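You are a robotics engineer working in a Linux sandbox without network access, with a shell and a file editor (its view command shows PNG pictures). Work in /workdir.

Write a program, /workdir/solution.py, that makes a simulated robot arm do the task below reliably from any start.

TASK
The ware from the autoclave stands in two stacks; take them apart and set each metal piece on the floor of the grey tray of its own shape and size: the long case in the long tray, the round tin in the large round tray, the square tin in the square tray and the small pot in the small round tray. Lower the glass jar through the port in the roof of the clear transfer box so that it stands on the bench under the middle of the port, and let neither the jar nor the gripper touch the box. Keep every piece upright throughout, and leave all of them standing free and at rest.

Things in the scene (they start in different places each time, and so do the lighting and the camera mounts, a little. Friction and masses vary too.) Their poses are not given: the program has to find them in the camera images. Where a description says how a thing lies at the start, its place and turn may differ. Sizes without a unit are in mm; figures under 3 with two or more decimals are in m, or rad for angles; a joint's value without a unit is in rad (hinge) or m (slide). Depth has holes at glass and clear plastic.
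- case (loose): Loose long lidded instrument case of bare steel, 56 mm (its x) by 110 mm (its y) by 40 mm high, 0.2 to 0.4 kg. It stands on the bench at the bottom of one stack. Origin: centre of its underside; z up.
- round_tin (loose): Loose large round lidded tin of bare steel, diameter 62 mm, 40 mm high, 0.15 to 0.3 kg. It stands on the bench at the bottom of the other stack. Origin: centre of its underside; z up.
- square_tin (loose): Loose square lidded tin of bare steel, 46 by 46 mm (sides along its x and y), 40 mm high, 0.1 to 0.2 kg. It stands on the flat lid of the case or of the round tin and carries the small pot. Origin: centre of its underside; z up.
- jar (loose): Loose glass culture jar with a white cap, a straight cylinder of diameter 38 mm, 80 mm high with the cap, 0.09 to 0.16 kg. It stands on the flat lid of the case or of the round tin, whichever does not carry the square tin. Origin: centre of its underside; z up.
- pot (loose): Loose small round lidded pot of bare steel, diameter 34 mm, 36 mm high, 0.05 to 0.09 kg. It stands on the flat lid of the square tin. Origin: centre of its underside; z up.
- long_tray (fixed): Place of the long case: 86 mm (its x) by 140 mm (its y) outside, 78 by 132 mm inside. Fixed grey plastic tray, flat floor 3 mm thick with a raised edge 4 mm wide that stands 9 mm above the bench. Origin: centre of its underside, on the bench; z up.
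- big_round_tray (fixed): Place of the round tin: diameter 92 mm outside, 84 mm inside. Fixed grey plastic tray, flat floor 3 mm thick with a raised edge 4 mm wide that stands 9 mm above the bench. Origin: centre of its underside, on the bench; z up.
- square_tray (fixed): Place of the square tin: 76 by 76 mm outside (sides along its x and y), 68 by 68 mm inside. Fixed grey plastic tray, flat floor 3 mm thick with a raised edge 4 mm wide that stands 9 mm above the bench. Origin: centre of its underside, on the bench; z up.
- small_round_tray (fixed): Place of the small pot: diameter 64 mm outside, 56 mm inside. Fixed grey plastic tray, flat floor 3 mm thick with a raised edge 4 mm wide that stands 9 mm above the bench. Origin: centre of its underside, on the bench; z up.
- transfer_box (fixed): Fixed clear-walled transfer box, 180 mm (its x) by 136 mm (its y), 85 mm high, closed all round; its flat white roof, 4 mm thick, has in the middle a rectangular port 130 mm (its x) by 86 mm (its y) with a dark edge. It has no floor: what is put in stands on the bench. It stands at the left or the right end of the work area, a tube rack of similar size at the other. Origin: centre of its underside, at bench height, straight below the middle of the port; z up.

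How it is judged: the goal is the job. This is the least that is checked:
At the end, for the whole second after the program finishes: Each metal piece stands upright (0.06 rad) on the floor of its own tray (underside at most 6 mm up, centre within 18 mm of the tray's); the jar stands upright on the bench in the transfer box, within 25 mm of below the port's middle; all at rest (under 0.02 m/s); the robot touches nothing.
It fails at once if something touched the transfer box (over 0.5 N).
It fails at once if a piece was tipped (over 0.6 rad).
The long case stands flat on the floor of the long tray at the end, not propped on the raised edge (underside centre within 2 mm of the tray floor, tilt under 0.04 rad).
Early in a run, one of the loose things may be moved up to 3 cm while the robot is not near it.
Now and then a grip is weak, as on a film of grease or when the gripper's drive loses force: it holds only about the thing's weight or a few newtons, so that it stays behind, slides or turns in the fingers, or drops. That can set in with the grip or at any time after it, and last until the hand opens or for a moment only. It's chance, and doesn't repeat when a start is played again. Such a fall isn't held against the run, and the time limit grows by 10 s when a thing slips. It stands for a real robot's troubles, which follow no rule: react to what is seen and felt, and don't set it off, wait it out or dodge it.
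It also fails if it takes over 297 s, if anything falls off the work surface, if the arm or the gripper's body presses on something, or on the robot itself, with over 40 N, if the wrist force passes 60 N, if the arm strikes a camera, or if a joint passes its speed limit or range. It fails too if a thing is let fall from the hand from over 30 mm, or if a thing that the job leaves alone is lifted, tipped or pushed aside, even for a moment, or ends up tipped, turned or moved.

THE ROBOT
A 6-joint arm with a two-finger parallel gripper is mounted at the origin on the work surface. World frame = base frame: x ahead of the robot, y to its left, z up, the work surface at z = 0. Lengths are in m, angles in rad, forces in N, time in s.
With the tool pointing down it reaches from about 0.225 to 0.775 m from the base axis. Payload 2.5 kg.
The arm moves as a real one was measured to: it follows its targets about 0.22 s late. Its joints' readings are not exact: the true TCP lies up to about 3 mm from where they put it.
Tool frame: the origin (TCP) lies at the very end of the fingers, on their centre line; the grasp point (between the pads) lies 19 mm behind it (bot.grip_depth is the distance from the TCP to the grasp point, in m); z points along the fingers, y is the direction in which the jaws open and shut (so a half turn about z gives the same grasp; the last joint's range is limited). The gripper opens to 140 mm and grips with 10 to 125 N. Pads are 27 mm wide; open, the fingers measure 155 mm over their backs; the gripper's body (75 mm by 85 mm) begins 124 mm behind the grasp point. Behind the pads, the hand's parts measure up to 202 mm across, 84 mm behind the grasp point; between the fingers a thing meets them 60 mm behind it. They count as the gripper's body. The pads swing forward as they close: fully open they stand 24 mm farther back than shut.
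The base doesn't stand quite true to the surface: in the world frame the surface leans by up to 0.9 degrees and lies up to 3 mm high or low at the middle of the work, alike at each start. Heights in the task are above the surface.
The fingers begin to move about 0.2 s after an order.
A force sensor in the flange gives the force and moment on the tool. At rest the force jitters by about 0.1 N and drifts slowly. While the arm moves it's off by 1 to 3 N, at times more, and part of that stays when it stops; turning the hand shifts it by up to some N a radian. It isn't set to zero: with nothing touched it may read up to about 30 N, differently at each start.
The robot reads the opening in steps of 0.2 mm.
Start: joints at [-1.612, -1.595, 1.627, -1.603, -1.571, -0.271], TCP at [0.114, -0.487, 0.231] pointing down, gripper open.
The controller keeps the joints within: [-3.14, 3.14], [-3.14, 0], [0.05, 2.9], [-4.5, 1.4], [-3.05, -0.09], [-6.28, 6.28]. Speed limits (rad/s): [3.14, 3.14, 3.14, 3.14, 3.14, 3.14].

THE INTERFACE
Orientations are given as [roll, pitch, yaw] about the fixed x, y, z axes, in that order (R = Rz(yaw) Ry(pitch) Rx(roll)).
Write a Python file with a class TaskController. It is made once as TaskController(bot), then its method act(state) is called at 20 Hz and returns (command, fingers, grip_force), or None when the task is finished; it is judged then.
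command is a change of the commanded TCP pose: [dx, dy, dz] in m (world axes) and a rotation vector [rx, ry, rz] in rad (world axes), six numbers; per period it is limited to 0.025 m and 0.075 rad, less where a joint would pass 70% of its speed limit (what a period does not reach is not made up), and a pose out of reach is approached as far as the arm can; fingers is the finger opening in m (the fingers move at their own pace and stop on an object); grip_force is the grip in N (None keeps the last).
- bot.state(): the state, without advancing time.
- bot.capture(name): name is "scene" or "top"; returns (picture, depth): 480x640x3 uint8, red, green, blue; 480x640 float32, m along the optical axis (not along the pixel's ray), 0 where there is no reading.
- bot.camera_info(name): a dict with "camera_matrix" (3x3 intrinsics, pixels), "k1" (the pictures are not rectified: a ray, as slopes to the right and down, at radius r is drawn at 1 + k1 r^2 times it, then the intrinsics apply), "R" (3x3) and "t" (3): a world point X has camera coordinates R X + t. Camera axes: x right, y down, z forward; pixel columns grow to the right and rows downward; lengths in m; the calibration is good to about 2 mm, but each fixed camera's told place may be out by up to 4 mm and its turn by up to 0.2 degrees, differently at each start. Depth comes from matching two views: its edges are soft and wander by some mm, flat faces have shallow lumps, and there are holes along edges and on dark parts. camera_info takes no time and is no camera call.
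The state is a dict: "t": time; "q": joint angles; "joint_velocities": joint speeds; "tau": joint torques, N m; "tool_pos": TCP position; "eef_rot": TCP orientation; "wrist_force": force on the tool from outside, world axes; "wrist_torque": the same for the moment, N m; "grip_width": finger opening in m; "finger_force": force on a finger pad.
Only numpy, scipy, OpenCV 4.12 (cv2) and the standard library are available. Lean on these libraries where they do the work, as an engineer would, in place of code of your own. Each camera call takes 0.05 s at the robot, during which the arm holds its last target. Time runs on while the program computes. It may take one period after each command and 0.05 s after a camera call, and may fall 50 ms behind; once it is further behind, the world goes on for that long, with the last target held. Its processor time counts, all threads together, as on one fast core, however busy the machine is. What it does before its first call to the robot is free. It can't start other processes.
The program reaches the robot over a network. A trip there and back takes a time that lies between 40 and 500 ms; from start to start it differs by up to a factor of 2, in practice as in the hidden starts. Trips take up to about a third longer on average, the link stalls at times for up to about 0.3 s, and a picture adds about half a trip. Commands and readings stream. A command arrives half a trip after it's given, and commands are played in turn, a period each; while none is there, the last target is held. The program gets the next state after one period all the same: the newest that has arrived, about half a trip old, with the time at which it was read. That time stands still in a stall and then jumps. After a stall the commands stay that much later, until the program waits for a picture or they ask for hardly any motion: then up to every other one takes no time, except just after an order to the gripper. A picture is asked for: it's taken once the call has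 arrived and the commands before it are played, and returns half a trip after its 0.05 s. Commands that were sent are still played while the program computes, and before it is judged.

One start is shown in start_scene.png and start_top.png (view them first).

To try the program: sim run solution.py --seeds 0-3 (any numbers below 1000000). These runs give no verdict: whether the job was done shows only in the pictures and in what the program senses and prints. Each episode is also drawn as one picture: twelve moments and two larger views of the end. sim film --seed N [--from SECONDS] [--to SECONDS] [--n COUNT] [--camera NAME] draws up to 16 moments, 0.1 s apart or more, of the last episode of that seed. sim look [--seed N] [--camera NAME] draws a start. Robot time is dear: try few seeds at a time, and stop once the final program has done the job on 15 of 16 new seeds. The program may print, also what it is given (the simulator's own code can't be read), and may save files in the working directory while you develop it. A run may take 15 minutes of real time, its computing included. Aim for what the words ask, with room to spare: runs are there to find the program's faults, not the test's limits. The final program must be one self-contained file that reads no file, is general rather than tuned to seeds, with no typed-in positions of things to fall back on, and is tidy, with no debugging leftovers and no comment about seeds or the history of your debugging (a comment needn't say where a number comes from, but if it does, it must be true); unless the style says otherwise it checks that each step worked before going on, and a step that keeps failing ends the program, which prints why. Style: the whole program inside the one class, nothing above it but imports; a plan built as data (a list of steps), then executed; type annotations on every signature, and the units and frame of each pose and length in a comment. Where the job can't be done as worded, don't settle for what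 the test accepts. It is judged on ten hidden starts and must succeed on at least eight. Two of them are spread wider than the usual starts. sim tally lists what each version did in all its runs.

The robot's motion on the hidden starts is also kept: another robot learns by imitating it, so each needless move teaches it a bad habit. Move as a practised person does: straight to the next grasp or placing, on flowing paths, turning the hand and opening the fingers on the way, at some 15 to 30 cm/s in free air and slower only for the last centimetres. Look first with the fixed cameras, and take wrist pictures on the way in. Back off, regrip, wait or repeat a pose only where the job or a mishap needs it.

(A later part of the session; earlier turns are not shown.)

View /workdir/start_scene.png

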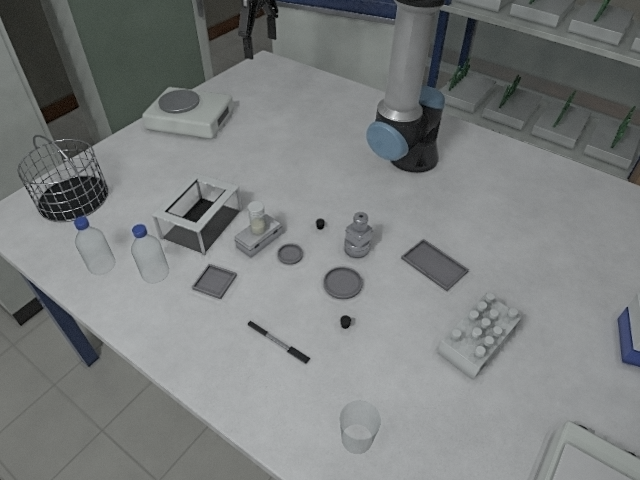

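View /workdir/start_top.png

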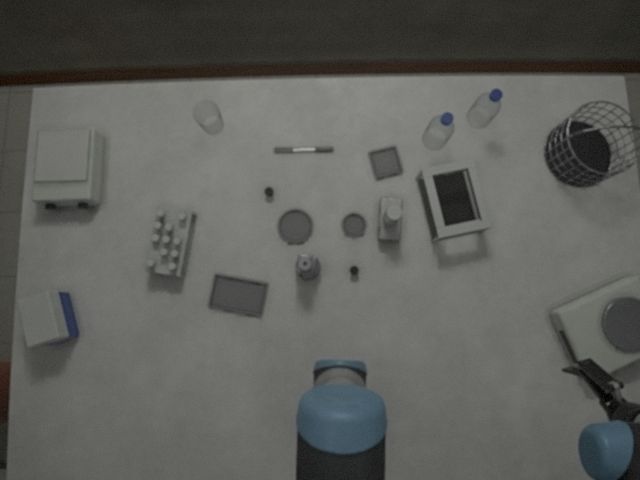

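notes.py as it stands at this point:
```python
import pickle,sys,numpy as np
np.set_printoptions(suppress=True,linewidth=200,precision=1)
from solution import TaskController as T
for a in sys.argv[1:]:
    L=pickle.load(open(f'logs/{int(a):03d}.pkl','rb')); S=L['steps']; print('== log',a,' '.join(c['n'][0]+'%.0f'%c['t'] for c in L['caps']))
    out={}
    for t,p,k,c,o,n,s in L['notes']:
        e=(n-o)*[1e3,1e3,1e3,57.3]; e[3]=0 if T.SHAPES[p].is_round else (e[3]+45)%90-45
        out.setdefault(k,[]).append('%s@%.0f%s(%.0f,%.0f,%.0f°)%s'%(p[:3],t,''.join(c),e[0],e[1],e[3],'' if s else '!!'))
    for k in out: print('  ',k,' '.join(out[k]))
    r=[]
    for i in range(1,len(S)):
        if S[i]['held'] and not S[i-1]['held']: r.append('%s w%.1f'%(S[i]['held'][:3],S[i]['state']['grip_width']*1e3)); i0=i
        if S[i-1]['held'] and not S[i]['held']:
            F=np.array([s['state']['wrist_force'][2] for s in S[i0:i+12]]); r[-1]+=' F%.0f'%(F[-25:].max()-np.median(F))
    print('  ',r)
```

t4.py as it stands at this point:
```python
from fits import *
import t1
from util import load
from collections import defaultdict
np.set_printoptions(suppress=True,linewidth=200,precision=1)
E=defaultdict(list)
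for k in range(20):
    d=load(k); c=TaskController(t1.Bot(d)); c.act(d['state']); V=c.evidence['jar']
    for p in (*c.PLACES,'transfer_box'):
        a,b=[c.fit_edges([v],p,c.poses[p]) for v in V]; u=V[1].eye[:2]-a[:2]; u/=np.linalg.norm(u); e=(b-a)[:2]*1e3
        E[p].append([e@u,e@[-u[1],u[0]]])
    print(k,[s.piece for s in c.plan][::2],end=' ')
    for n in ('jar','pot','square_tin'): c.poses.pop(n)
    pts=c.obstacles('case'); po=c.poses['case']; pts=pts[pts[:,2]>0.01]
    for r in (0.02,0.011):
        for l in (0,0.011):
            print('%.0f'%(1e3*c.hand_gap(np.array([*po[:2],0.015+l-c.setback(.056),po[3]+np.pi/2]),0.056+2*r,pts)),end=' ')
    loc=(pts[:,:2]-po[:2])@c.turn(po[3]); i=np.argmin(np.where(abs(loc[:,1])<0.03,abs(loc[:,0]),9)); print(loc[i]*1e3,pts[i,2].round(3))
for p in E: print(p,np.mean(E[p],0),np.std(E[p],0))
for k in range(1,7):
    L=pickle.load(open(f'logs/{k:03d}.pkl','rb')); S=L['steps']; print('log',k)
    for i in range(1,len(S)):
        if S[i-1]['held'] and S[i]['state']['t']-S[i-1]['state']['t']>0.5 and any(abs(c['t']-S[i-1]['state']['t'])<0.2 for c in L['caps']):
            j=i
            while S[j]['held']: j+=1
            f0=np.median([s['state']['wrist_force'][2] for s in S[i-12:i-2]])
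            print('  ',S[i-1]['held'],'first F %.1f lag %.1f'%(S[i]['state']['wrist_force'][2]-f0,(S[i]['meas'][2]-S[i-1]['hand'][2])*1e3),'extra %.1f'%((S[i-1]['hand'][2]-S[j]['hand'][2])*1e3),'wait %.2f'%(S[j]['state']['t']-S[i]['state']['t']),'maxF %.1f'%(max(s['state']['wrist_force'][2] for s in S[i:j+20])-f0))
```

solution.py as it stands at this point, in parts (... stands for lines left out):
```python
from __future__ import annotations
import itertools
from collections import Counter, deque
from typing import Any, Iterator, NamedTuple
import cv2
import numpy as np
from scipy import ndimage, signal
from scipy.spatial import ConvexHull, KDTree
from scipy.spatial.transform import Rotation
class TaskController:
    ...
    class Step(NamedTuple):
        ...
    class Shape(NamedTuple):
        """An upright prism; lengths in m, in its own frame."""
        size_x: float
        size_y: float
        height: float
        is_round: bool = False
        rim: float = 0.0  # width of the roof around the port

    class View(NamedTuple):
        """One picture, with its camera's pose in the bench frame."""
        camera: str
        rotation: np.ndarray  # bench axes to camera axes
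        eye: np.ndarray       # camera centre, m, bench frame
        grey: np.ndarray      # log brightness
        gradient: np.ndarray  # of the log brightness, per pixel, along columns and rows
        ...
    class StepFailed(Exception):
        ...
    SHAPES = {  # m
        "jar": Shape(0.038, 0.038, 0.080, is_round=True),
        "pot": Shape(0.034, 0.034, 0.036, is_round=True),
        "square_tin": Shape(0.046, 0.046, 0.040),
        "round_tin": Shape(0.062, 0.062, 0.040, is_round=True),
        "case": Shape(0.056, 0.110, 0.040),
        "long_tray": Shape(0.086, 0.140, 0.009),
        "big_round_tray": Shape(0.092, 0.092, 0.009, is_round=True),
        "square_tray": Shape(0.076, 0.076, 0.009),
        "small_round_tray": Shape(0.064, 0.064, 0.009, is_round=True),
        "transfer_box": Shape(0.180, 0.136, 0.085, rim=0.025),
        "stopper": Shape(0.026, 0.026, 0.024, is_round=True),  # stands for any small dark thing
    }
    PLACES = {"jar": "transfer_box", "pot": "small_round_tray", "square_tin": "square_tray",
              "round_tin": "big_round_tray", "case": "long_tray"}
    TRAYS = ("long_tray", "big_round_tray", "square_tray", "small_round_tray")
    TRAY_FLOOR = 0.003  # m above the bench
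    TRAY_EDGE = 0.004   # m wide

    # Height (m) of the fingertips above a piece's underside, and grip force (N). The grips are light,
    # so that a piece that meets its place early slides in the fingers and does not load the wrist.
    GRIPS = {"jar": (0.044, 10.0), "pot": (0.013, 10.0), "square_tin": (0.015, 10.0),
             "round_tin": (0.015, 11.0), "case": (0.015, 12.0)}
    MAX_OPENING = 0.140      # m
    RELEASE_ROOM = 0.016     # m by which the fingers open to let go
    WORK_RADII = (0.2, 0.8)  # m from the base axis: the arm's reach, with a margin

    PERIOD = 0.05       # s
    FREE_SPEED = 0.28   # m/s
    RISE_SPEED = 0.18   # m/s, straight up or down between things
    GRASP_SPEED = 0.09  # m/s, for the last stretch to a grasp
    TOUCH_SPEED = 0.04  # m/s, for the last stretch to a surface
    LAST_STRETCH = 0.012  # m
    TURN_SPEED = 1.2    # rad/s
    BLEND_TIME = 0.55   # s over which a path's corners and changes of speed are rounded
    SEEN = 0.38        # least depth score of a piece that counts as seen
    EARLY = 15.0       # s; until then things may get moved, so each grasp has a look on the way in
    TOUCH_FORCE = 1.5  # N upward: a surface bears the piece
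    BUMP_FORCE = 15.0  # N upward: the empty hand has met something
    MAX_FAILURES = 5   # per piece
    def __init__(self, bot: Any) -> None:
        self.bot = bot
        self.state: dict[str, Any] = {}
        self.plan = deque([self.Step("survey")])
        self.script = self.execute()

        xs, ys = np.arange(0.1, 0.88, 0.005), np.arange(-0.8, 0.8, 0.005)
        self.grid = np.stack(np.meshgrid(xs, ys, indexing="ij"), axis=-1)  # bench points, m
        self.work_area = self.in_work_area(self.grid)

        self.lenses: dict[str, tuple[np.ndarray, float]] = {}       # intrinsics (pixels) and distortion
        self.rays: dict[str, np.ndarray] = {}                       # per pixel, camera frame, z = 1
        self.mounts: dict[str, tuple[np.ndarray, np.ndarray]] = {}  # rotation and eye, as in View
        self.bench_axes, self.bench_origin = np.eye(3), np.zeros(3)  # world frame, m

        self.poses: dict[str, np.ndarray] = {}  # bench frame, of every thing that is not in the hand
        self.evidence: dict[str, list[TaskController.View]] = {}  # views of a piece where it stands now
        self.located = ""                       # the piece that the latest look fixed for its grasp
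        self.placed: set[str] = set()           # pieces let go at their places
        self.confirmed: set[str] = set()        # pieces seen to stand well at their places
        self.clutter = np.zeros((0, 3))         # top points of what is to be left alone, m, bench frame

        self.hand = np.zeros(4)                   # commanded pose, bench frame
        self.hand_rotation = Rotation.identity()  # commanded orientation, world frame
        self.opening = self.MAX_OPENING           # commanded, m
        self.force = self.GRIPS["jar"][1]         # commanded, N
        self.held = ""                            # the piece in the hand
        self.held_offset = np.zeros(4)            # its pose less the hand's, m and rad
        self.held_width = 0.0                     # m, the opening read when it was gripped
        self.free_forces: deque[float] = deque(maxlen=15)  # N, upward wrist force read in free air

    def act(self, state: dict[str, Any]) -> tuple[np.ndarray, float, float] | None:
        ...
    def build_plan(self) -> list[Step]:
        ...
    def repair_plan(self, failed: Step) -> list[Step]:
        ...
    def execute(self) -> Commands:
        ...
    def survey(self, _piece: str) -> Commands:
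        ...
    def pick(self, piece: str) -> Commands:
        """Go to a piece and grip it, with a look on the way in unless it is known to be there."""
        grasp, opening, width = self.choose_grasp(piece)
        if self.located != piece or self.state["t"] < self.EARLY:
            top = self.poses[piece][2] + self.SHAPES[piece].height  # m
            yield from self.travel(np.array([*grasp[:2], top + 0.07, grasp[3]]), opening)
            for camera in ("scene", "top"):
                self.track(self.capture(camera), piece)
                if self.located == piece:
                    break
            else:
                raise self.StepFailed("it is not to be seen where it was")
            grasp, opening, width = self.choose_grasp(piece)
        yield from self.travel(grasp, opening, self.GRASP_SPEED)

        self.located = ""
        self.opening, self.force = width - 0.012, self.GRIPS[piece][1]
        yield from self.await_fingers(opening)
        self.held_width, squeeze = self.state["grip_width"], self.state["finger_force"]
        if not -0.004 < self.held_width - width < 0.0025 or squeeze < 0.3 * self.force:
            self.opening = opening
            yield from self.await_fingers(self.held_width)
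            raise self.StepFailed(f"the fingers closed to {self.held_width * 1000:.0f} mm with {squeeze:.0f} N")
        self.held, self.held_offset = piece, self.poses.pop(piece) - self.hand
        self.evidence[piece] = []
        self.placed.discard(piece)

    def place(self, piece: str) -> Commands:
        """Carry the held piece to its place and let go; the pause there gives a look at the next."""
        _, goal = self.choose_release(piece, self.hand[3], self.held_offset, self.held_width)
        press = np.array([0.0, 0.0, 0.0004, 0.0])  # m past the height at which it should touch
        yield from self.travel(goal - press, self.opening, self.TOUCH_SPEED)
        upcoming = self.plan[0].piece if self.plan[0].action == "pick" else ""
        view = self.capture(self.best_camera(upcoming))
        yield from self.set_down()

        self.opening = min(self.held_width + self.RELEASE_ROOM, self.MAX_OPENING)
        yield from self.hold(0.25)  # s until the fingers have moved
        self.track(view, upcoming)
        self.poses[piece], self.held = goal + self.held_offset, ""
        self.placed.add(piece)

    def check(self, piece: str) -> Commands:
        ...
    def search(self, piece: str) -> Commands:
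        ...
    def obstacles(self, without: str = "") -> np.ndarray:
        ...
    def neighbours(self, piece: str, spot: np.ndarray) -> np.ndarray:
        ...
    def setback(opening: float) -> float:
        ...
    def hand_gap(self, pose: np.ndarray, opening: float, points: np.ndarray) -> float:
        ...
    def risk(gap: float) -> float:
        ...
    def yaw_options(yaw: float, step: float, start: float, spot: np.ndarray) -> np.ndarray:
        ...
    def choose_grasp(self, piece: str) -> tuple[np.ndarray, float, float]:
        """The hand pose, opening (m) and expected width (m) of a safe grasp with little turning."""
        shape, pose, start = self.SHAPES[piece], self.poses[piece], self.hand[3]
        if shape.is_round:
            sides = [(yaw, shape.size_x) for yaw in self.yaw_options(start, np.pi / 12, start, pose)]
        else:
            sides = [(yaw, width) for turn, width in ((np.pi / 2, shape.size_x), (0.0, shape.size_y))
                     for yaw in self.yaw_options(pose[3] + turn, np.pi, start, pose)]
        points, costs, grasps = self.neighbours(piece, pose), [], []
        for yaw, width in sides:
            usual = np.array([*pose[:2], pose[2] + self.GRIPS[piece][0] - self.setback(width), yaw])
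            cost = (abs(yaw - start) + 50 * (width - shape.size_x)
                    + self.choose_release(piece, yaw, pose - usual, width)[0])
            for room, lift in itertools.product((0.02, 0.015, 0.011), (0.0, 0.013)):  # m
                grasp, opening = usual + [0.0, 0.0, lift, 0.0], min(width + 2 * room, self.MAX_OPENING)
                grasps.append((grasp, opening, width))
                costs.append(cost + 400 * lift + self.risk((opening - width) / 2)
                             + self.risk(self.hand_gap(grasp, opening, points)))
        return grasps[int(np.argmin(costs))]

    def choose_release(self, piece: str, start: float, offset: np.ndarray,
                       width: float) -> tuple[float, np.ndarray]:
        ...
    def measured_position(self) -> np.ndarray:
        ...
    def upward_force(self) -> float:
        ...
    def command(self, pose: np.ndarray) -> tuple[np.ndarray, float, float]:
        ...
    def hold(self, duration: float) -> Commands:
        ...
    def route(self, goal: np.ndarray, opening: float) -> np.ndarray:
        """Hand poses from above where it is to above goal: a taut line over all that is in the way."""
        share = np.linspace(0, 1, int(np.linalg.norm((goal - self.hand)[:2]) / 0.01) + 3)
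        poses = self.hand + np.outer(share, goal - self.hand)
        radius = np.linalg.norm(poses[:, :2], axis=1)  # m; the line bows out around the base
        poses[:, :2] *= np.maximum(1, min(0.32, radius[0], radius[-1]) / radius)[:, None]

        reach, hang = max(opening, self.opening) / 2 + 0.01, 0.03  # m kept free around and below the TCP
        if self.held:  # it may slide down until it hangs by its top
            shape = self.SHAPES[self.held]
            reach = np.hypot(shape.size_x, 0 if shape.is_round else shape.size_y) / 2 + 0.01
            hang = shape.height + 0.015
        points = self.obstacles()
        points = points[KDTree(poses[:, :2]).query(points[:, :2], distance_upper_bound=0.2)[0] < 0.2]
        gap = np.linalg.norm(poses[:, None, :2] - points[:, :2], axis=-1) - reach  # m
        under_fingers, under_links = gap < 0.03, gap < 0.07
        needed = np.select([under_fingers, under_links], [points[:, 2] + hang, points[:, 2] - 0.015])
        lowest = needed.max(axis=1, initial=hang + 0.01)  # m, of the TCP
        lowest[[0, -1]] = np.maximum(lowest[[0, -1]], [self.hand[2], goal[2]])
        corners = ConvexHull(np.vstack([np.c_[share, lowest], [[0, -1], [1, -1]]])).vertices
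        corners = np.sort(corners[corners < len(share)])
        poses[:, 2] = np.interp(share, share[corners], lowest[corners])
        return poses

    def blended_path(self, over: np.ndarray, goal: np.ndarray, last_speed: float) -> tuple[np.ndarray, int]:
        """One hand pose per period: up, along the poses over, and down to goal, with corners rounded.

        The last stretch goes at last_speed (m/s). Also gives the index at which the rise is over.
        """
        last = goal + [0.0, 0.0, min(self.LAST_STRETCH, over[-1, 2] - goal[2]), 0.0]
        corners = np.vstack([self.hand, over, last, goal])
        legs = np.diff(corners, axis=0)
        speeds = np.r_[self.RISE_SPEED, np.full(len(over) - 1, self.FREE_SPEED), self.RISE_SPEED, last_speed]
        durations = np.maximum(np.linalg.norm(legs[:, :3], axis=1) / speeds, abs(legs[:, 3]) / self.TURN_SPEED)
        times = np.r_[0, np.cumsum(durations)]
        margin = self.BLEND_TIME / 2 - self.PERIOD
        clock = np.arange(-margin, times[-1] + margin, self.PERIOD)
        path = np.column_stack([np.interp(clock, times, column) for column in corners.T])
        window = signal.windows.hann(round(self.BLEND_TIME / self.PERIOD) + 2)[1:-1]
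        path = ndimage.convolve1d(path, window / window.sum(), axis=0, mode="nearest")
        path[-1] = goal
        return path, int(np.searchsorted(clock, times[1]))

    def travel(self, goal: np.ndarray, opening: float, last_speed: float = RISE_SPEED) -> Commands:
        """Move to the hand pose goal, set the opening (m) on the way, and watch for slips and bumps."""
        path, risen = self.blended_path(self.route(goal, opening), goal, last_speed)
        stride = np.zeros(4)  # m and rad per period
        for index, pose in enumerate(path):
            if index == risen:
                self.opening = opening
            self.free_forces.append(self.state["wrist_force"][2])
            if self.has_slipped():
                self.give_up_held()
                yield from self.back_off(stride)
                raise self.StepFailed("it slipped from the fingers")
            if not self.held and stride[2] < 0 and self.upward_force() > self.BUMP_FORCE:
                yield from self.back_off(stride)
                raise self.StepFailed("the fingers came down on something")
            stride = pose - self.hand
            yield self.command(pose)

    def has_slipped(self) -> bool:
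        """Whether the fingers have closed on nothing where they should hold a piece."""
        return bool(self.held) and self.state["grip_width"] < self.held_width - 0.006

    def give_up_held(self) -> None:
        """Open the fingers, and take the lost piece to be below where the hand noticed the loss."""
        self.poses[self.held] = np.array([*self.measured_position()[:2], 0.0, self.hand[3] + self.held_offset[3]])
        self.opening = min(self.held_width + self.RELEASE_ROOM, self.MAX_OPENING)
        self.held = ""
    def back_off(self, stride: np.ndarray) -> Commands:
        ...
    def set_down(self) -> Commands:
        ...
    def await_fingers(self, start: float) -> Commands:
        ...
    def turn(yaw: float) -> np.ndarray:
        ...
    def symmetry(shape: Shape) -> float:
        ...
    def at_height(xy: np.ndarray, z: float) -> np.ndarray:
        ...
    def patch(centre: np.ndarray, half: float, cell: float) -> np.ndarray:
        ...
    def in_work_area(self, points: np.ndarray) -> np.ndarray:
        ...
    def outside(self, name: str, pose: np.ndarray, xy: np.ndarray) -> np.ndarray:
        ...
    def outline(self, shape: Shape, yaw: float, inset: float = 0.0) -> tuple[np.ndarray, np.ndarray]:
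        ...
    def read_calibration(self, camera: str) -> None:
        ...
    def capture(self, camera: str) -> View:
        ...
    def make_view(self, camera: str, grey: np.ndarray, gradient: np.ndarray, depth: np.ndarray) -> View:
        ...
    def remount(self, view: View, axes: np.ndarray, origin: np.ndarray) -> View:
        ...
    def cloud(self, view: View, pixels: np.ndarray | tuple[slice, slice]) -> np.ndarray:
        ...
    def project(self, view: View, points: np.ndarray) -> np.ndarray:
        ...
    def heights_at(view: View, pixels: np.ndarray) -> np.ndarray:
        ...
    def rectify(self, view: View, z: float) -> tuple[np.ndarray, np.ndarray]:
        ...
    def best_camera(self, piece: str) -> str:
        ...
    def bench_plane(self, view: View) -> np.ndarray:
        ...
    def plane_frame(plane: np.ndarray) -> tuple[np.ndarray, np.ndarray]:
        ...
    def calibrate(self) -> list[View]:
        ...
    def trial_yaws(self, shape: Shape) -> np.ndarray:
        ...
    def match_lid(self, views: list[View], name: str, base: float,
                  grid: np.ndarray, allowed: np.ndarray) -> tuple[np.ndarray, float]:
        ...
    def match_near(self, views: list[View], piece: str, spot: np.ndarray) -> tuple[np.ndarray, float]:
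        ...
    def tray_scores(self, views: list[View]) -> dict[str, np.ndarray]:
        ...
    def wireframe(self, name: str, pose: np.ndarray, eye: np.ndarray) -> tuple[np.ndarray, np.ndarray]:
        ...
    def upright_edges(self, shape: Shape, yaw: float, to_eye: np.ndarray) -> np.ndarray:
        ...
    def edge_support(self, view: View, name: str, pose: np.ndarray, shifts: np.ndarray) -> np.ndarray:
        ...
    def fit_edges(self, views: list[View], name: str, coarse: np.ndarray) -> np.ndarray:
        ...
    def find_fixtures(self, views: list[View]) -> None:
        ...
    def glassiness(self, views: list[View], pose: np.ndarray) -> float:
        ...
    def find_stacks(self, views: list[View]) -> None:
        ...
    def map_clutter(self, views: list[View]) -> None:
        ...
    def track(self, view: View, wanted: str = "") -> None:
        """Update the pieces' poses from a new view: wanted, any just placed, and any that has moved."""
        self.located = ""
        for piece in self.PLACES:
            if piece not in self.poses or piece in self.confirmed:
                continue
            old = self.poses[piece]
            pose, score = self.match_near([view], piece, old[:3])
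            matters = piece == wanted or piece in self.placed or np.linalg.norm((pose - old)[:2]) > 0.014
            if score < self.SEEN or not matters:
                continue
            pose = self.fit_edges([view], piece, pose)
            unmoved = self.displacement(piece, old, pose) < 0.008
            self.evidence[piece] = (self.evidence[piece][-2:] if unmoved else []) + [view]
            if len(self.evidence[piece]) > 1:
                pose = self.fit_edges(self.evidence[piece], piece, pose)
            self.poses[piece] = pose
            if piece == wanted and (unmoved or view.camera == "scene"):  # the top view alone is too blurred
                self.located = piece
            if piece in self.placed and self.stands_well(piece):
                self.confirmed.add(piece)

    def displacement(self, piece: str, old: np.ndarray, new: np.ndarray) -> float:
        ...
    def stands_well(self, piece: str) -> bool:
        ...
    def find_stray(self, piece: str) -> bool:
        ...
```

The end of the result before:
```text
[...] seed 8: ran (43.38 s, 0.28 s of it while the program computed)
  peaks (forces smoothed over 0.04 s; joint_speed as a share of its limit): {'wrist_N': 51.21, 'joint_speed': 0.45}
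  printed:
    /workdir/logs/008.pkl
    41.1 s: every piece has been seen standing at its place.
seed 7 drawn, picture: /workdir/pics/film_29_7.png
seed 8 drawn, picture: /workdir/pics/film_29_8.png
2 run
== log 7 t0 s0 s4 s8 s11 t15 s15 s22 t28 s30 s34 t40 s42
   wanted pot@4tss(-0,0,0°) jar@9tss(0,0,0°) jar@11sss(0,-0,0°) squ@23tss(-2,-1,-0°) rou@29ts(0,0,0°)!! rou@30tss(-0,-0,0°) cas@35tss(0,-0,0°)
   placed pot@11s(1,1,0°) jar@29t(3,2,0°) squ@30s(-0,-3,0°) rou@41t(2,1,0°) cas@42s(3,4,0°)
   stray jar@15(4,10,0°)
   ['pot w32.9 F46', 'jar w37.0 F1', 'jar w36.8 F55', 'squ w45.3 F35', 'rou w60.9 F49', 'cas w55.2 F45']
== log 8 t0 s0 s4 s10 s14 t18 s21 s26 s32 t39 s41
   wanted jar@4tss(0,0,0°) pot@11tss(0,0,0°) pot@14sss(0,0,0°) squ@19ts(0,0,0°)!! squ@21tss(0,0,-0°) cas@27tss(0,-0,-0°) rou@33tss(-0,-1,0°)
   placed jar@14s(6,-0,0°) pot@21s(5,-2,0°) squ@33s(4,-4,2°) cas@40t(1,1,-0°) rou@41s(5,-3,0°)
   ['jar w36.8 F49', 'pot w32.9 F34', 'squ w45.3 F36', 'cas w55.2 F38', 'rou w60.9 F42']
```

```bash
cd /workdir; python3 - <<'E'
import pickle,numpy as np
np.set_printoptions(suppress=True,linewidth=200,precision=1)
L=pickle.load(open('logs/007.pkl','rb'))
for s in L['steps']:
    t=s['state']['t']
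    if 7.6<t<9.9 or 13.3<t<15.3 or 21.3<t<23.8: print('%.2f'%t,'%.1f %.1f'%(s['meas'][2]*1e3,s['hand'][2]*1e3),s['state']['wrist_force'],'%.1f %.1f %.1f'%(s['state']['grip_width']*1e3,s['cmd'][1]*1e3,s['state']['finger_force']))
E
```

```text
7.64 117.9 40.7 [ 2.4 -3.7 -0.5] 32.9 22.0 10.7
7.71 112.5 34.3 [ 2.  -4.2 -0. ] 32.9 22.0 10.7
7.75 108.8 29.1 [ 1.8 -3.9 -0.9] 32.9 22.0 10.7
7.80 103.9 25.1 [ 1.7 -3.6  0.4] 32.9 22.0 10.7
7.83 101.4 22.0 [ 1.5 -4.1 -1. ] 32.9 22.0 10.7
7.85 98.7 19.8 [ 1.8 -3.6 -0.3] 32.9 22.0 10.7
7.90 93.1 18.1 [ 1.1 -3.8 -0.3] 32.9 22.0 10.7
7.97 83.7 16.9 [ 0.4 -4.   1.5] 32.9 22.0 10.7
8.06 72.0 16.0 [-0.3 -3.7  0.6] 32.9 22.0 10.7
8.12 63.3 15.4 [-0.1 -3.7 -0.4] 32.9 22.0 10.7
8.17 55.9 15.1 [-0.3 -3.9 -1. ] 32.9 22.0 10.7
8.22 48.8 14.9 [ 1.2 -3.9 -0.5] 32.9 22.0 10.7
8.25 44.4 14.9 [ 0.5 -4.5 -0.7] 32.9 22.0 10.7
8.86 17.8 14.9 [-4.5 -4.2 41.2] 32.9 48.9 19.7
8.90 17.7 14.9 [-6.  -3.5 45.1] 32.9 48.9 20.0
8.93 17.7 14.9 [-6.8 -3.1 46.6] 32.9 48.9 20.1
8.97 17.6 14.9 [-4.7 -3.8 42.5] 32.9 48.9 20.0
9.07 17.4 14.9 [-5.  -3.8 42.8] 32.9 48.9 20.0
9.12 17.4 14.9 [-5.6 -3.6 43.8] 32.9 48.9 20.0
9.15 17.4 15.2 [-5.7 -3.6 44. ] 32.9 48.9 20.0
9.20 17.4 16.1 [-5.8 -3.3 44.3] 32.9 48.9 20.1
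9.25 17.4 17.9 [-5.8 -3.4 44.3] 32.9 48.9 20.1
9.30 17.4 20.9 [-6.  -3.4 44.5] 32.9 48.9 20.1
9.37 17.4 25.4 [-5.8 -3.5 44.4] 32.9 48.9 20.1
9.41 16.3 31.3 [ 0.7 -3.5  0.5] 40.7 48.9 0.0
9.46 15.3 38.4 [ 0.9 -4.1  0.3] 48.4 48.9 0.0
9.53 15.0 46.1 [ 0.8 -4.1  0.9] 48.8 48.9 0.0
9.57 14.9 53.8 [ 1.1 -3.8  0.8] 48.8 48.9 0.0
9.62 15.0 61.1 [ 1.1 -3.7  0.9] 48.8 48.9 0.0
9.66 15.1 67.7 [ 1.1 -3.8  1. ] 48.8 78.0 0.0
9.71 15.7 73.5 [ 0.9 -3.9  0.4] 48.8 78.0 0.0
9.77 16.9 78.6 [ 1.3 -4.1  0. ] 48.8 78.0 0.0
9.82 19.1 83.2 [ 1.3 -4.3  0.4] 48.8 78.0 0.0
9.88 21.4 87.5 [ 1.5 -4.1 -0.1] 48.8 78.0 0.0
13.32 117.4 107.0 [ 1.6 -4.5 -0.6] 78.0 26.0 0.0
13.40 113.0 107.0 [ 0.8 -4.4  0.2] 78.0 26.0 0.0
13.44 111.2 107.0 [ 1.4 -4.3  0.5] 78.0 26.0 0.0
13.49 109.8 107.0 [ 1.5 -4.1  0.6] 78.0 26.0 0.0
13.53 108.9 107.0 [ 1.4 -4.5  0.5] 77.1 26.0 0.0
13.58 108.3 107.0 [ 1.5 -4.3  0.3] 66.1 26.0 0.0
13.65 107.7 107.0 [ 1.1 -4.3  0.6] 49.5 26.0 0.0
13.69 107.5 107.0 [ 1.1 -4.2  0.6] 39.0 26.0 0.0
13.74 107.5 107.0 [ 0.1 -4.4  3.8] 37.0 26.0 11.2
13.79 107.5 107.1 [ 0.1 -4.5  4.4] 37.0 26.0 11.2
13.84 107.5 107.4 [-0.2 -4.5  4.8] 37.0 26.0 11.3
13.88 107.5 108.2 [ 1.1 -4.1  1.8] 37.0 26.0 11.1
13.93 107.3 110.0 [ 0.8 -4.3  1.3] 37.0 26.0 11.2
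13.93 107.3 112.8 [ 1.  -4.2  1.4] 37.0 26.0 11.2
13.98 107.2 116.6 [ 1.4 -3.9  0.8] 37.4 26.0 4.8
14.10 107.1 121.1 [ 1.5 -4.   0.6] 37.7 26.0 3.6
14.15 107.1 125.9 [ 1.3 -3.9  0.8] 37.7 26.0 3.6
14.20 107.1 130.3 [ 1.5 -4.1  0.7] 37.7 26.0 3.6
14.25 107.1 134.0 [ 1.6 -4.   0.8] 37.7 26.0 3.6
14.28 107.1 136.8 [ 1.4 -3.8  0.5] 37.7 26.0 3.6
14.33 107.1 138.8 [ 1.4 -4.1  0. ] 37.7 26.0 3.6
14.38 107.3 140.3 [ 1.4 -4.  -0.4] 37.7 26.0 3.6
14.45 108.1 141.6 [ 1.5 -4.  -1. ] 37.7 26.0 3.4
14.50 109.4 142.8 [ 1.2 -4.2 -0.6] 37.7 26.0 3.2
14.53 110.3 144.1 [ 1.1 -3.3 -1. ] 37.7 26.0 3.0
14.57 112.7 145.3 [ 1.3 -3.4 -0.7] 37.7 26.0 2.4
14.58 113.2 146.5 [ 1.7 -3.5 -0.8] 37.7 26.0 2.3
14.63 116.2 147.8 [ 1.1 -3.  -0.9] 37.4 26.0 2.2
14.74 124.3 148.5 [ 0.9 -2.9  0. ] 26.1 53.0 0.0
14.79 127.8 149.1 [ 0.7 -2.3  0.7] 26.1 53.0 0.0
14.83 130.6 149.5 [ 1.5 -2.3  0.3] 26.1 53.0 0.0
14.88 133.5 149.8 [ 1.2 -2.5  0.9] 26.1 53.0 0.0
14.95 136.8 149.9 [ 1.1 -3.7  1.3] 26.1 53.0 0.0
15.00 138.8 150.0 [ 0.9 -3.4  0.4] 26.1 53.0 0.0
15.03 140.0 150.0 [ 0.9 -3.5  0.8] 26.1 53.0 0.0
15.08 141.6 150.0 [ 2.1 -4.1  1.6] 26.1 53.0 0.0
15.13 143.0 150.0 [ 1.7 -4.   1.2] 26.1 53.0 0.0
21.35 179.2 129.1 [ 1.5 -3.3 -0.9] 36.8 26.0 11.7
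21.41 179.4 120.1 [ 1.1 -4.1 -0.8] 36.8 26.0 11.7
21.43 179.4 111.1 [ 1.4 -4.7 -0.6] 36.8 26.0 11.7
21.48 179.0 102.1 [ 0.2 -4.4 -0.1] 36.8 26.0 11.7
21.56 177.4 93.2 [ 1.2 -4.7 -0.8] 36.8 26.0 11.7
21.62 174.6 84.4 [ 1.1 -5.7 -1.5] 36.8 26.0 11.7
21.67 171.2 76.2 [ 2.3 -5.1  0.2] 36.8 26.0 11.7
21.71 167.4 68.8 [ 1.6 -6.3 -0.1] 36.8 26.0 11.7
21.76 161.8 62.4 [ 1.6 -5.3 -0.3] 36.8 26.0 11.7
21.81 155.4 57.2 [ 1.1 -5.7 -0.3] 36.8 26.0 11.7
21.86 148.1 53.1 [ 1.6 -5.4  0.3] 36.8 26.0 11.7
21.91 140.3 50.0 [ 1.9 -4.5 -0.8] 36.8 26.0 11.7
21.97 130.6 47.7 [ 0.8 -4.6 -0.2] 36.8 26.0 11.7
22.01 123.6 46.0 [ 0.9 -4.1 -0.2] 36.8 26.0 11.7
22.04 117.8 44.7 [ 1.4 -5.3  0.1] 36.8 26.0 11.7
22.12 104.8 43.8 [ 1.8 -5.6 -0.7] 36.8 26.0 11.7
22.17 96.2 43.2 [ 0.9 -4.5 -0.3] 36.8 26.0 11.7
22.21 89.3 42.8 [ 1.2 -3.8 -0.3] 36.8 26.0 11.7
22.25 82.7 42.6 [ 1.9 -4.8 -0.8] 36.8 26.0 11.7
22.27 80.2 42.6 [ 1.1 -5.3 -1.5] 36.8 26.0 11.7
22.89 47.9 42.6 [-5.7 -3.7 48.7] 37.0 52.8 23.1
22.99 47.8 42.6 [-7.3 -2.8 53.2] 37.0 52.8 23.5
22.99 47.8 42.6 [-7.3 -2.8 53.2] 37.0 52.8 23.5
23.03 47.7 42.6 [-7.6 -2.6 53.9] 37.0 52.8 23.5
23.11 47.7 42.6 [-7.8 -2.3 54.3] 37.0 52.8 23.6
23.16 47.8 42.7 [-8.1 -2.2 54.6] 37.0 52.8 23.6
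23.22 47.7 43.0 [-8.2 -2.3 54.9] 37.0 52.8 23.6
23.27 47.6 43.8 [-6.6 -3.6 52.4] 37.0 52.8 23.6
23.32 47.6 45.6 [-7.1 -3.3 52.2] 37.0 52.8 23.6
23.36 47.5 48.6 [-7.1 -3.4 52.2] 37.0 52.8 23.6
23.42 47.6 53.1 [-7.1 -3.1 52.3] 37.0 52.8 23.6
23.47 47.4 59.1 [ 2.4 -4.1  5.2] 39.2 52.8 0.0
23.54 43.5 66.3 [ 0.9 -4.2 -0.2] 52.3 52.8 0.0
23.59 42.9 74.4 [ 1.6 -4.4  0.3] 52.8 52.8 0.0
23.64 42.7 82.8 [ 1.5 -4.3  0.4] 52.8 52.8 0.0
23.68 42.7 91.0 [ 1.7 -4.5  0.2] 52.8 52.8 0.0
23.73 42.8 98.2 [ 1.8 -4.5  0.4] 52.8 52.8 0.0
23.78 43.0 104.2 [ 1.7 -4.6  0.1] 52.8 52.8 0.0
```

```bash
cd /workdir; cat dev.py > sweep.py; cat >> sweep.py <<'E'
_B2 = TaskController
class TaskController(_B2):
    def pick(self, piece):
        yield from super().pick(piece)
        o = self.opening
        for d in (-4, -2, -1, -0.5, 0, 0.3, 0.6):
            self.opening = self.held_width + d / 1000
            yield from self.hold(0.35)
        self.opening = o
        yield from self.hold(0.5)
        if piece == 'square_tin': self.plan.clear()
E
sim run sweep.py --seeds 8;  python3 - <<'E'
import pickle,numpy as np
np.set_printoptions(suppress=True,linewidth=200,precision=1)
L=pickle.load(open('logs/009.pkl','rb')); S=L['steps']
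for i in range(1,len(S)):
    if S[i]['held'] and not S[i-1]['held']:
        print(S[i]['held'])
        for s in S[i:i+70:3]: print('  %.2f'%s['state']['t'],'w %.1f cmd %.1f f %.2f'%(s['state']['grip_width']*1e3,s['cmd'][1]*1e3 if s['cmd'] else 0,s['state']['finger_force']))
E
```

```text
seed 8: ran (34.97 s, 0.28 s of it while the program computed)
  peaks (forces smoothed over 0.04 s; joint_speed as a share of its limit): {'wrist_N': 12.85, 'joint_speed': 0.2}
  printed:
    /workdir/logs/009.pkl
    33.2 s: every piece has been seen standing at its place.
seed 8 drawn, picture: /workdir/pics/film_30_8.png
1 run
jar
  7.12 w 37.4 cmd 33.4 f 12.45
  7.26 w 37.4 cmd 33.4 f 12.53
  7.40 w 37.4 cmd 33.4 f 12.56
  7.56 w 37.4 cmd 35.4 f 12.56
  7.71 w 37.4 cmd 35.4 f 12.56
  7.84 w 37.4 cmd 36.4 f 12.56
  7.98 w 37.4 cmd 36.4 f 12.56
  8.16 w 37.4 cmd 36.9 f 12.56
  8.31 w 37.4 cmd 36.9 f 12.56
  8.38 w 37.4 cmd 36.9 f 12.56
  8.61 w 37.4 cmd 37.4 f 12.56
  8.77 w 37.4 cmd 37.4 f 12.56
  8.92 w 37.4 cmd 37.7 f 12.56
  9.07 w 37.4 cmd 37.7 f 12.56
  9.22 w 37.4 cmd 38.0 f 10.19
  9.32 w 37.4 cmd 38.0 f 9.13
  9.50 w 37.4 cmd 38.0 f 9.13
  9.67 w 37.9 cmd 26.0 f 4.00
  9.77 w 37.9 cmd 26.0 f 4.00
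  9.97 w 38.1 cmd 26.0 f 0.19
  10.12 w 38.1 cmd 26.0 f 0.18
  10.22 w 38.1 cmd 26.0 f 0.18
  10.42 w 37.4 cmd 26.0 f 10.05
  10.51 w 37.4 cmd 26.0 f 10.05
pot
  19.95 w 33.3 cmd 29.3 f 12.02
  20.07 w 33.3 cmd 29.3 f 12.05
  20.16 w 33.3 cmd 29.3 f 12.07
  20.40 w 33.3 cmd 31.3 f 12.08
  20.52 w 33.3 cmd 31.3 f 12.08
  20.66 w 33.3 cmd 32.3 f 12.08
  20.76 w 33.3 cmd 32.3 f 12.08
  20.99 w 33.7 cmd 32.8 f 2.78
  21.09 w 33.3 cmd 32.8 f 11.20
  21.24 w 33.3 cmd 32.8 f 11.17
  21.38 w 33.7 cmd 33.3 f 4.02
  21.61 w 33.7 cmd 33.3 f 3.96
  21.73 w 33.3 cmd 33.6 f 9.81
  21.85 w 33.3 cmd 33.6 f 9.80
  21.99 w 33.7 cmd 33.9 f 4.04
  22.14 w 33.5 cmd 33.9 f 6.39
  22.33 w 33.5 cmd 33.9 f 6.39
  22.50 w 33.7 cmd 22.0 f 4.80
  22.65 w 33.7 cmd 22.0 f 4.80
  22.77 w 33.7 cmd 22.0 f 2.24
  22.92 w 33.9 cmd 22.0 f 1.10
  23.07 w 33.9 cmd 22.0 f 1.10
  23.22 w 33.3 cmd 22.0 f 10.53
  23.38 w 33.3 cmd 22.0 f 10.53
square_tin
  30.23 w 45.6 cmd 41.6 f 12.78
  30.39 w 45.6 cmd 41.6 f 12.88
  30.53 w 45.6 cmd 41.6 f 12.91
  30.68 w 45.6 cmd 43.6 f 12.92
  30.80 w 45.6 cmd 43.6 f 12.92
  30.98 w 45.6 cmd 44.6 f 12.92
  31.15 w 45.6 cmd 44.6 f 12.93
  31.27 w 45.6 cmd 45.1 f 12.93
  31.44 w 45.6 cmd 45.1 f 12.93
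  31.57 w 45.6 cmd 45.1 f 12.93
  31.68 w 45.6 cmd 45.6 f 12.93
  31.89 w 45.6 cmd 45.6 f 12.93
  32.04 w 45.6 cmd 45.9 f 12.93
  32.18 w 45.6 cmd 45.9 f 12.93
  32.32 w 45.8 cmd 46.2 f 12.71
  32.49 w 45.8 cmd 46.2 f 12.62
  32.65 w 45.8 cmd 46.2 f 12.62
  32.80 w 46.0 cmd 34.0 f 7.67
  32.94 w 46.0 cmd 34.0 f 7.67
  33.08 w 46.2 cmd 34.0 f 3.22
```

```bash
cd /workdir; export OMP_NUM_THREADS=1 OPENBLAS_NUM_THREADS=1; python3 - <<'E'
s=open('solution.py').read()
def rep(a,b):
    global s
    assert s.count(a)==1,a
    s=s.replace(a,b)
rep('''    def blended_path(self, over: np.ndarray, goal: np.ndarray, last_speed: float) -> tuple[np.ndarray, int]:''',
'''    def blended_path(self, over: np.ndarray, goal: np.ndarray, last_speed: float) -> tuple[np.ndarray, int, int]:''')
rep('''Also gives the index at which the rise is over.''','''Also gives the indices at which the rise is over
        and the descent is about to begin.''')
rep('''        return path, int(np.searchsorted(clock, times[1]))''','''        return path, int(np.searchsorted(clock, times[1])), int(np.searchsorted(clock, times[-3] - 0.1))''')
rep('''        path, risen = self''','''        path, risen, arriving = self''')
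rep('''            if index == risen:
                self.opening = opening
''','''            if self.held:
                self.watch_grip(ease=index == arriving)
            elif index == risen:
                self.opening = opening
''')
rep('''    def has_slipped(self) -> bool:
        """Whether the fingers have closed on nothing where they should hold a piece."""
        return bool(self.held) and self.state["grip_width"] < self.held_width - 0.006
''','''    def watch_grip(self, ease: bool) -> None:
        """Keep the held piece's width (m) up to date; with ease, just hold the fingers at that width.

        Fingers that keep squeezing bite harder when the piece is pushed up. Held at a width they do
        not, so a piece that has slid down and meets its place early slides back without much force.
        """
        if self.state["finger_force"] > 0.7 * self.force:
            self.held_width = self.state["grip_width"]
        if ease:
            self.opening = self.held_width + 0.0001

    def has_slipped(self) -> bool:
        """Whether the fingers feel nothing where they should hold a piece."""
        return bool(self.held) and self.state["finger_force"] < 0.1
''')
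rep('''    # Height (m) of the fingertips above a piece's underside, and grip force (N). The grips are light,
    # so that a piece that meets its place early slides in the fingers and does not load the wrist.
''','''    # Height (m) of the fingertips above a piece's underside, and grip force (N).
''')
open('solution.py','w').write(s)
E
cat solution.py hook.py > dev.py; tail -7 slide.py > slide_tail.py; cat dev.py slide_tail.py > slide.py; sim run slide.py --seeds 7-8; python3 notes.py 10 11; python3 - <<'E'
import pickle,numpy as np
for k in (10,11):
  L=pickle.load(open(f'logs/{k:03d}.pkl','rb')); S=L['steps']
  for i in range(1,len(S)):
    if S[i-1]['held'] and not S[i]['held']:
        print(S[i-1]['held'],' '.join('%.1f'%s['state']['finger_force'] for s in S[i-22:i+4]))
E
```

```text
seed 7: ran (40.1 s, 0.43 s of it while the program computed)
  peaks (forces smoothed over 0.04 s; joint_speed as a share of its limit): {'wrist_N': 48.66, 'joint_speed': 0.28}
  printed:
    /workdir/logs/011.pkl
    38.1 s: every piece has been seen standing at its place.
seed 8: ran (43.61 s, 0.38 s of it while the program computed)
  peaks (forces smoothed over 0.04 s; joint_speed as a share of its limit): {'wrist_N': 43.06, 'joint_speed': 0.45}
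  printed:
    /workdir/logs/010.pkl
    41.4 s: every piece has been seen standing at its place.
seed 7 drawn, picture: /workdir/pics/film_32_7.png
seed 8 drawn, picture: /workdir/pics/film_32_8.png
2 run
== log 10 t0 s0 s4 s10 s14 t18 s21 s26 s33 t39 s41
   wanted jar@4tss(0,0,0°) pot@12tss(0,0,0°) pot@14sss(0,0,0°) squ@19ts(0,0,0°)!! squ@21tss(0,0,-0°) cas@27tss(0,-0,-0°) rou@34tss(-0,-0,0°)
   placed jar@14s(6,-0,0°) pot@21s(6,-2,0°) squ@34s(5,-4,1°) cas@40t(0,2,-1°) rou@41s(5,-3,0°)
   ['jar w36.8 F42', 'pot w32.9 F26', 'squ w45.3 F25', 'cas w55.2 F30', 'rou w60.9 F35']
== log 11 t0 s0 s4 s8 s11 s18 t24 s26 s30 t36 s38
   wanted pot@4tss(-0,-0,0°) jar@9tss(1,0,0°) jar@11sss(-0,-0,0°) squ@19tss(-2,-1,-0°) rou@24ts(0,0,0°)!! rou@26tss(-0,-0,0°) cas@30tss(0,-0,0°)
   placed pot@11s(1,1,0°) jar@24t(3,1,0°) squ@26s(-0,-3,0°) rou@37t(3,1,0°) cas@38s(2,4,0°)
   ['pot w32.9 F35', 'jar w36.8 F48', 'squ w45.3 F27', 'rou w60.9 F38', 'cas w55.2 F35']
jar 11.9 11.9 11.9 11.9 11.9 10.9 10.6 10.6 10.6 10.6 10.6 10.6 10.6 10.6 10.6 10.6 10.6 21.1 21.1 21.2 21.2 21.2 21.2 21.2 21.2 21.2
pot 10.8 10.8 10.8 10.8 10.8 10.8 10.8 10.8 10.8 10.8 10.8 10.8 10.8 10.8 10.8 10.8 9.1 14.7 14.7 14.8 14.4 14.8 14.8 14.8 14.8 14.8
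square_tin 11.5 11.5 11.5 11.5 11.5 11.5 11.5 11.5 11.5 11.5 11.5 11.5 11.5 11.5 9.7 8.8 8.8 13.0 13.0 13.0 13.0 13.1 13.1 13.1 13.1 13.1
case 12.5 12.5 12.5 12.5 12.5 12.5 12.5 12.5 12.5 12.5 12.5 12.5 12.5 12.5 10.3 10.3 10.3 16.0 16.1 16.1 16.1 16.1 16.1 16.2 16.2 16.2
round_tin 11.7 11.7 11.7 11.7 11.7 11.7 11.7 11.7 11.7 11.7 11.7 11.7 11.7 11.7 9.6 9.4 9.4 16.3 16.4 16.4 16.5 16.5 16.5 16.5 16.5 16.5
pot 10.6 10.6 10.6 10.6 10.6 10.6 10.6 10.6 10.6 10.6 10.6 10.6 10.6 8.1 8.0 8.0 8.0 14.6 14.8 14.8 14.9 14.9 14.9 15.0 15.0 15.0
jar 11.6 11.6 11.6 10.4 10.4 10.4 10.4 10.4 10.4 10.4 10.4 10.4 10.4 10.4 10.4 10.4 10.4 20.3 20.6 20.6 20.6 20.6 20.7 20.7 20.7 20.7
square_tin 10.8 10.8 10.8 10.8 10.8 10.8 10.8 10.8 10.8 10.8 10.8 10.8 9.6 9.4 9.4 9.4 9.4 12.7 12.8 12.8 12.9 12.9 12.9 12.9 12.9 12.9
round_tin 11.5 11.5 11.5 11.5 11.5 11.5 11.5 11.5 11.5 11.5 11.5 9.4 8.9 8.9 8.9 8.9 8.9 16.2 16.3 16.3 16.4 16.4 16.4 16.4 16.4 16.5
case 12.5 12.4 12.4 12.4 12.4 12.4 12.4 12.4 12.5 12.5 12.5 11.6 10.1 10.1 10.1 10.1 10.1 16.4 16.4 16.5 16.5 16.6 16.6 16.6 16.6 16.6
```

```bash
cd /workdir; export OMP_NUM_THREADS=1 OPENBLAS_NUM_THREADS=1; python3 - <<'E'
s=open('solution.py').read()
def rep(a,b,n=1):
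    global s
    assert s.count(a)==n,a
    s=s.replace(a,b)
rep('tuple[np.ndarray, int, int]','tuple[np.ndarray, int]')
rep('''Also gives the indices at which the rise is over
        and the descent is about to begin.''','''Also gives the index at which the rise is over.''')
rep(''', int(np.searchsorted(clock, times[-3] - 0.1))''','')
rep('path, risen, arriving = self','path, risen = self')
rep('''self.watch_grip(ease=index == arriving)''','''self.ease_grip(float(np.linalg.norm((goal - pose)[:3])))''')
a=s.index('    def watch_grip'); b=s.index('    def has_slipped')
s=s[:a]+'''    def ease_grip(self, to_go: float) -> None:
        """Once the held piece could touch down, with to_go (m) left, just hold the fingers at its width.

        Fingers that keep squeezing bite harder when the piece is pushed up. Held at a width they bite
        less, so a piece that has slid down and meets its place early slides back without much force.
        """
        grip = self.GRIPS[self.held]
        if to_go < self.SHAPES[self.held].height - grip.height + 0.02:
            self.opening = self.held_width + grip.ease
        elif self.state["finger_force"] > 0.7 * grip.force:
            self.held_width = self.state["grip_width"]

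'''+s[b:]
a=s.index('    # Height (m) of the fingertips'); b=s.index('    MAX_OPENING =')
s=s[:a]+'''    GRIPS = {"jar": Grip(0.044, 10.0, 0.0004), "pot": Grip(0.013, 10.0, 0.00015),
             "square_tin": Grip(0.015, 10.0, 0.00015), "round_tin": Grip(0.015, 11.0, 0.00015),
             "case": Grip(0.015, 12.0, 0.00015)}
'''+s[b:]
rep('''    class View(NamedTuple):''','''    class Grip(NamedTuple):
        """How a piece is held."""
        height: float  # m, of the fingertips above its underside
        force: float   # N
        ease: float    # m by which the fingers give way for setting it down

    class View(NamedTuple):''')
rep('self.GRIPS["jar"][1] ','self.GRIPS["jar"].force ')
rep('force         # commanded, N','force      # commanded, N')
rep('self.GRIPS[piece][1]','self.GRIPS[piece].force')
rep('self.GRIPS[piece][0]','self.GRIPS[piece].height')
rep('''  # world frame, m

        self.poses''','''  # world frame, m
        self.origin_doubt = np.eye(2) * 0.003 ** 2                  # covariance of its x and y, m^2
        self.releases: dict[str, np.ndarray] = {}  # hand pose, bench frame, where a piece was let go

        self.poses''')
rep('''        self.placed.add(piece)
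''','''        self.placed.add(piece)
        self.releases[piece] = self.hand.copy()
''')
rep('''        self.placed.discard(piece)
''','''        self.placed.discard(piece)
        self.releases.pop(piece, None)
''')
rep('''            if piece in self.placed and self.stands_well(piece):
                self.confirmed.add(piece)
''','''            if piece in self.releases:
                self.align_with_arm(piece)
            if piece in self.placed and self.stands_well(piece):
                self.confirmed.add(piece)

    def align_with_arm(self, piece: str) -> None:
        """Shift the bench frame to suit the arm: a piece just let go stands midway between the jaws."""
        release = self.releases.pop(piece)
        jaws = self.turn(release[3])[:, 1]
        error = jaws @ (self.poses[piece] - release)[:2]  # m
        if abs(error) > 0.014:  # it did not stay where it was let go
            return
        gain = self.origin_doubt @ jaws / (jaws @ self.origin_doubt @ jaws + 0.002 ** 2)
        self.origin_doubt -= np.outer(gain, jaws @ self.origin_doubt)
        self.bench_origin -= self.bench_axes[:, :2] @ (gain * error)
        for pose in (self.hand, *self.releases.values()):
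            pose[:2] += gain * error
''')
open('solution.py','w').write(s)
E
cat solution.py hook.py > dev.py; sim run dev.py --seeds 9-16 | grep -v drawn; python3 notes.py $(seq 12 19)
```

```text
seed 9: ran (48.11 s, 0.46 s of it while the program computed)
  peaks (forces smoothed over 0.04 s; joint_speed as a share of its limit): {'wrist_N': 14.01, 'joint_speed': 0.22}
  printed:
    /workdir/logs/015.pkl
    8.1 s: 'place pot' failed: it slipped from the fingers.
    45.9 s: every piece has been seen standing at its place.
seed 10: ran (40.99 s, 0.38 s of it while the program computed)
  peaks (forces smoothed over 0.04 s; joint_speed as a share of its limit): {'wrist_N': 22.32, 'joint_speed': 0.45}
  printed:
    /workdir/logs/012.pkl
    38.8 s: every piece has been seen standing at its place.
seed 11: ran (47.03 s, 0.57 s of it while the program computed)
  peaks (forces smoothed over 0.04 s; joint_speed as a share of its limit): {'wrist_N': 17.95, 'joint_speed': 0.26}
  printed:
    /workdir/logs/014.pkl
    44.4 s: every piece has been seen standing at its place.
seed 12: ran (48.73 s, 0.28 s of it while the program computed)
  peaks (forces smoothed over 0.04 s; joint_speed as a share of its limit): {'wrist_N': 17.09, 'joint_speed': 0.43}
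  printed:
    /workdir/logs/013.pkl
    46.1 s: every piece has been seen standing at its place.
seed 13: ran (40.43 s, 0.4 s of it while the program computed)
  peaks (forces smoothed over 0.04 s; joint_speed as a share of its limit): {'wrist_N': 17.45, 'joint_speed': 0.35}
  printed:
    /workdir/logs/016.pkl
    38.3 s: every piece has been seen standing at its place.
seed 14: ran (47.68 s, 0.7 s of it while the program computed)
  peaks (forces smoothed over 0.04 s; joint_speed as a share of its limit): {'wrist_N': 15.42, 'joint_speed': 0.28}
  printed:
    /workdir/logs/017.pkl
    45.1 s: every piece has been seen standing at its place.
seed 15: ran (43.48 s, 0.45 s of it while the program computed)
  peaks (forces smoothed over 0.04 s; joint_speed as a share of its limit): {'wrist_N': 20.58, 'joint_speed': 0.32}
  printed:
    /workdir/logs/018.pkl
    41.2 s: every piece has been seen standing at its place.
seed 16: ran (49.28 s, 0.37 s of it while the program computed)
  peaks (forces smoothed over 0.04 s; joint_speed as a share of its limit): {'wrist_N': 15.21, 'joint_speed': 0.29}
  printed:
    /workdir/logs/019.pkl
    25.2 s: 'place square_tin' failed: it slipped from the fingers.
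    46.9 s: every piece has been seen standing at its place.
8 run
== log 12 t0 s0 s4 s11 s15 s19 s25 s31 t37 s39
   wanted jar@4tss(-0,0,0°) pot@12tss(-0,-0,0°) pot@15sss(-0,-0,0°) squ@20tss(-1,-1,1°) rou@26tss(0,-0,0°) cas@32tss(1,1,-0°)
   placed jar@15s(4,-2,0°) pot@26s(0,0,0°) squ@32s(0,1,0°) rou@38t(1,1,0°) cas@39s(2,3,-0°)
   ['jar w37.4 F7', 'pot w33.3 F11', 'squ w45.6 F12', 'rou w61.3 F21', 'cas w55.6 F21']
== log 13 t0 s0 s4 s10 s13 s20 s29 s37 t44 s46
   wanted pot@4tss(0,1,0°) jar@11tss(-0,0,0°) jar@13sss(-1,0,0°) squ@21tss(0,1,-0°) rou@31tss(0,-0,0°) cas@38tss(2,2,-1°)
   placed pot@13s(3,-0,0°) jar@31s(2,-1,0°) squ@38s(2,4,1°) rou@45t(-2,-2,0°) cas@46s(5,-0,1°)
   ['pot w33.3 F10', 'jar w37.4 F7', 'squ w45.6 F17', 'rou w61.3 F9', 'cas w55.6 F14']
== log 14 t0 s0 s4 s10 s14 t19 t26 s29 t34 s36 t42 s44
   wanted jar@4tss(1,1,0°) pot@11tss(0,0,0°) pot@14sss(1,0,0°) squ@20tst(-0,-0,1°) rou@27ts(0,0,0°)!! rou@29tss(-0,-0,0°) cas@35ts(0,0,0°)!! cas@36tss(0,0,-2°)
   placed jar@14s(-0,2,0°) pot@27t(-1,-2,0°) squ@29s(-1,-1,-2°) rou@36s(-1,0,0°) cas@44s(-0,-6,-0°)
   ['jar w37.4 F4', 'pot w33.1 F12', 'squ w45.8 F6', 'rou w61.3 F4', 'cas w55.6 F19']
== log 15 t0 s0 s4 t8 s8 s11 s15 s22 s31 s37 t44 s46
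   wanted pot@4tss(-0,-1,0°) pot@11tss(0,-1,0°) jar@16tss(-0,-0,0°) squ@24tss(-2,-1,1°) cas@32tss(1,0,0°) rou@38tss(0,-0,0°)
   stray pot@8(2,0,0°)
   placed pot@24s(1,-2,0°) jar@32s(1,0,0°) squ@38s(-1,1,-1°) cas@45t(2,3,-1°) rou@46s(-1,1,0°)
   ['pot w33.3 F1', 'pot w33.3 F2', 'jar w37.4 F7', 'squ w45.6 F3', 'cas w55.6 F16', 'rou w61.3 F13']
== log 16 t0 s0 s4 s9 s12 s17 s24 s29 t36 s38
   wanted pot@4tss(-0,-0,0°) jar@10tss(-0,-1,0°) jar@12sss(-1,-0,0°) squ@18tss(-3,-4,1°) rou@25tss(0,-0,0°) cas@30tss(0,0,-0°)
   placed pot@12s(2,-2,0°) jar@25s(-2,-0,0°) squ@30s(-0,2,4°) rou@37t(3,2,0°) cas@38s(3,2,0°)
   ['pot w33.3 F8', 'jar w37.4 F5', 'squ w45.8 F10', 'rou w61.3 F16', 'cas w55.6 F19']
== log 17 t0 s0 s5 s11 s14 s21 t27 s29 t35 s38 t43 s45
   wanted pot@5tss(-0,-0,0°) jar@12tss(-0,0,0°) jar@14sss(-0,0,0°) squ@22tss(-1,-0,0°) cas@28ts(0,0,0°)!! cas@29tss(-0,0,-0°) rou@36ts(0,0,0°)!! rou@38tss(-0,-0,0°)
   placed pot@14s(0,2,0°) jar@28t(1,-1,0°) squ@29s(-0,-0,1°) cas@38s(-1,1,-1°) rou@45s(0,-1,0°)
   ['pot w33.1 F11', 'jar w37.4 F6', 'squ w45.8 F3', 'cas w55.8 F13', 'rou w61.3 F15']
== log 18 t0 s0 s5 s10 s14 s18 s24 t31 s34 t39 s41
   wanted jar@5tss(-0,0,0°) pot@12tss(0,0,0°) pot@14sss(-0,0,0°) squ@19tss(-1,-0,0°) rou@25tss(0,-0,0°) cas@32ts(0,0,0°)!! cas@34tss(-1,0,-0°)
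   placed jar@14s(1,-1,0°) pot@32t(0,-2,0°) squ@32t(1,-3,0°) rou@34s(-0,-0,0°) cas@41s(-1,-0,-0°)
   ['jar w37.4 F6', 'pot w33.3 F20', 'squ w45.6 F14', 'rou w61.3 F11', 'cas w55.6 F16']
== log 19 t0 s0 s4 s11 s15 s19 t25 s25 s32 s38 t45 s47
   wanted jar@4tss(0,0,0°) pot@12tss(-0,0,0°) pot@15sss(-0,0,0°) squ@21tss(0,0,-1°) rou@33tss(1,-1,0°) cas@39tss(0,0,0°)
   placed jar@15s(0,1,0°) pot@33s(-0,1,0°) squ@39s(3,-1,-0°) rou@46t(3,-1,0°) cas@47s(0,-1,-1°)
   stray squ@25(14,4,25°)
   ['jar w37.4 F7', 'pot w33.3 F7', 'squ w45.6 F1', 'squ w45.6 F13', 'rou w61.3 F16', 'cas w55.6 F10']
```

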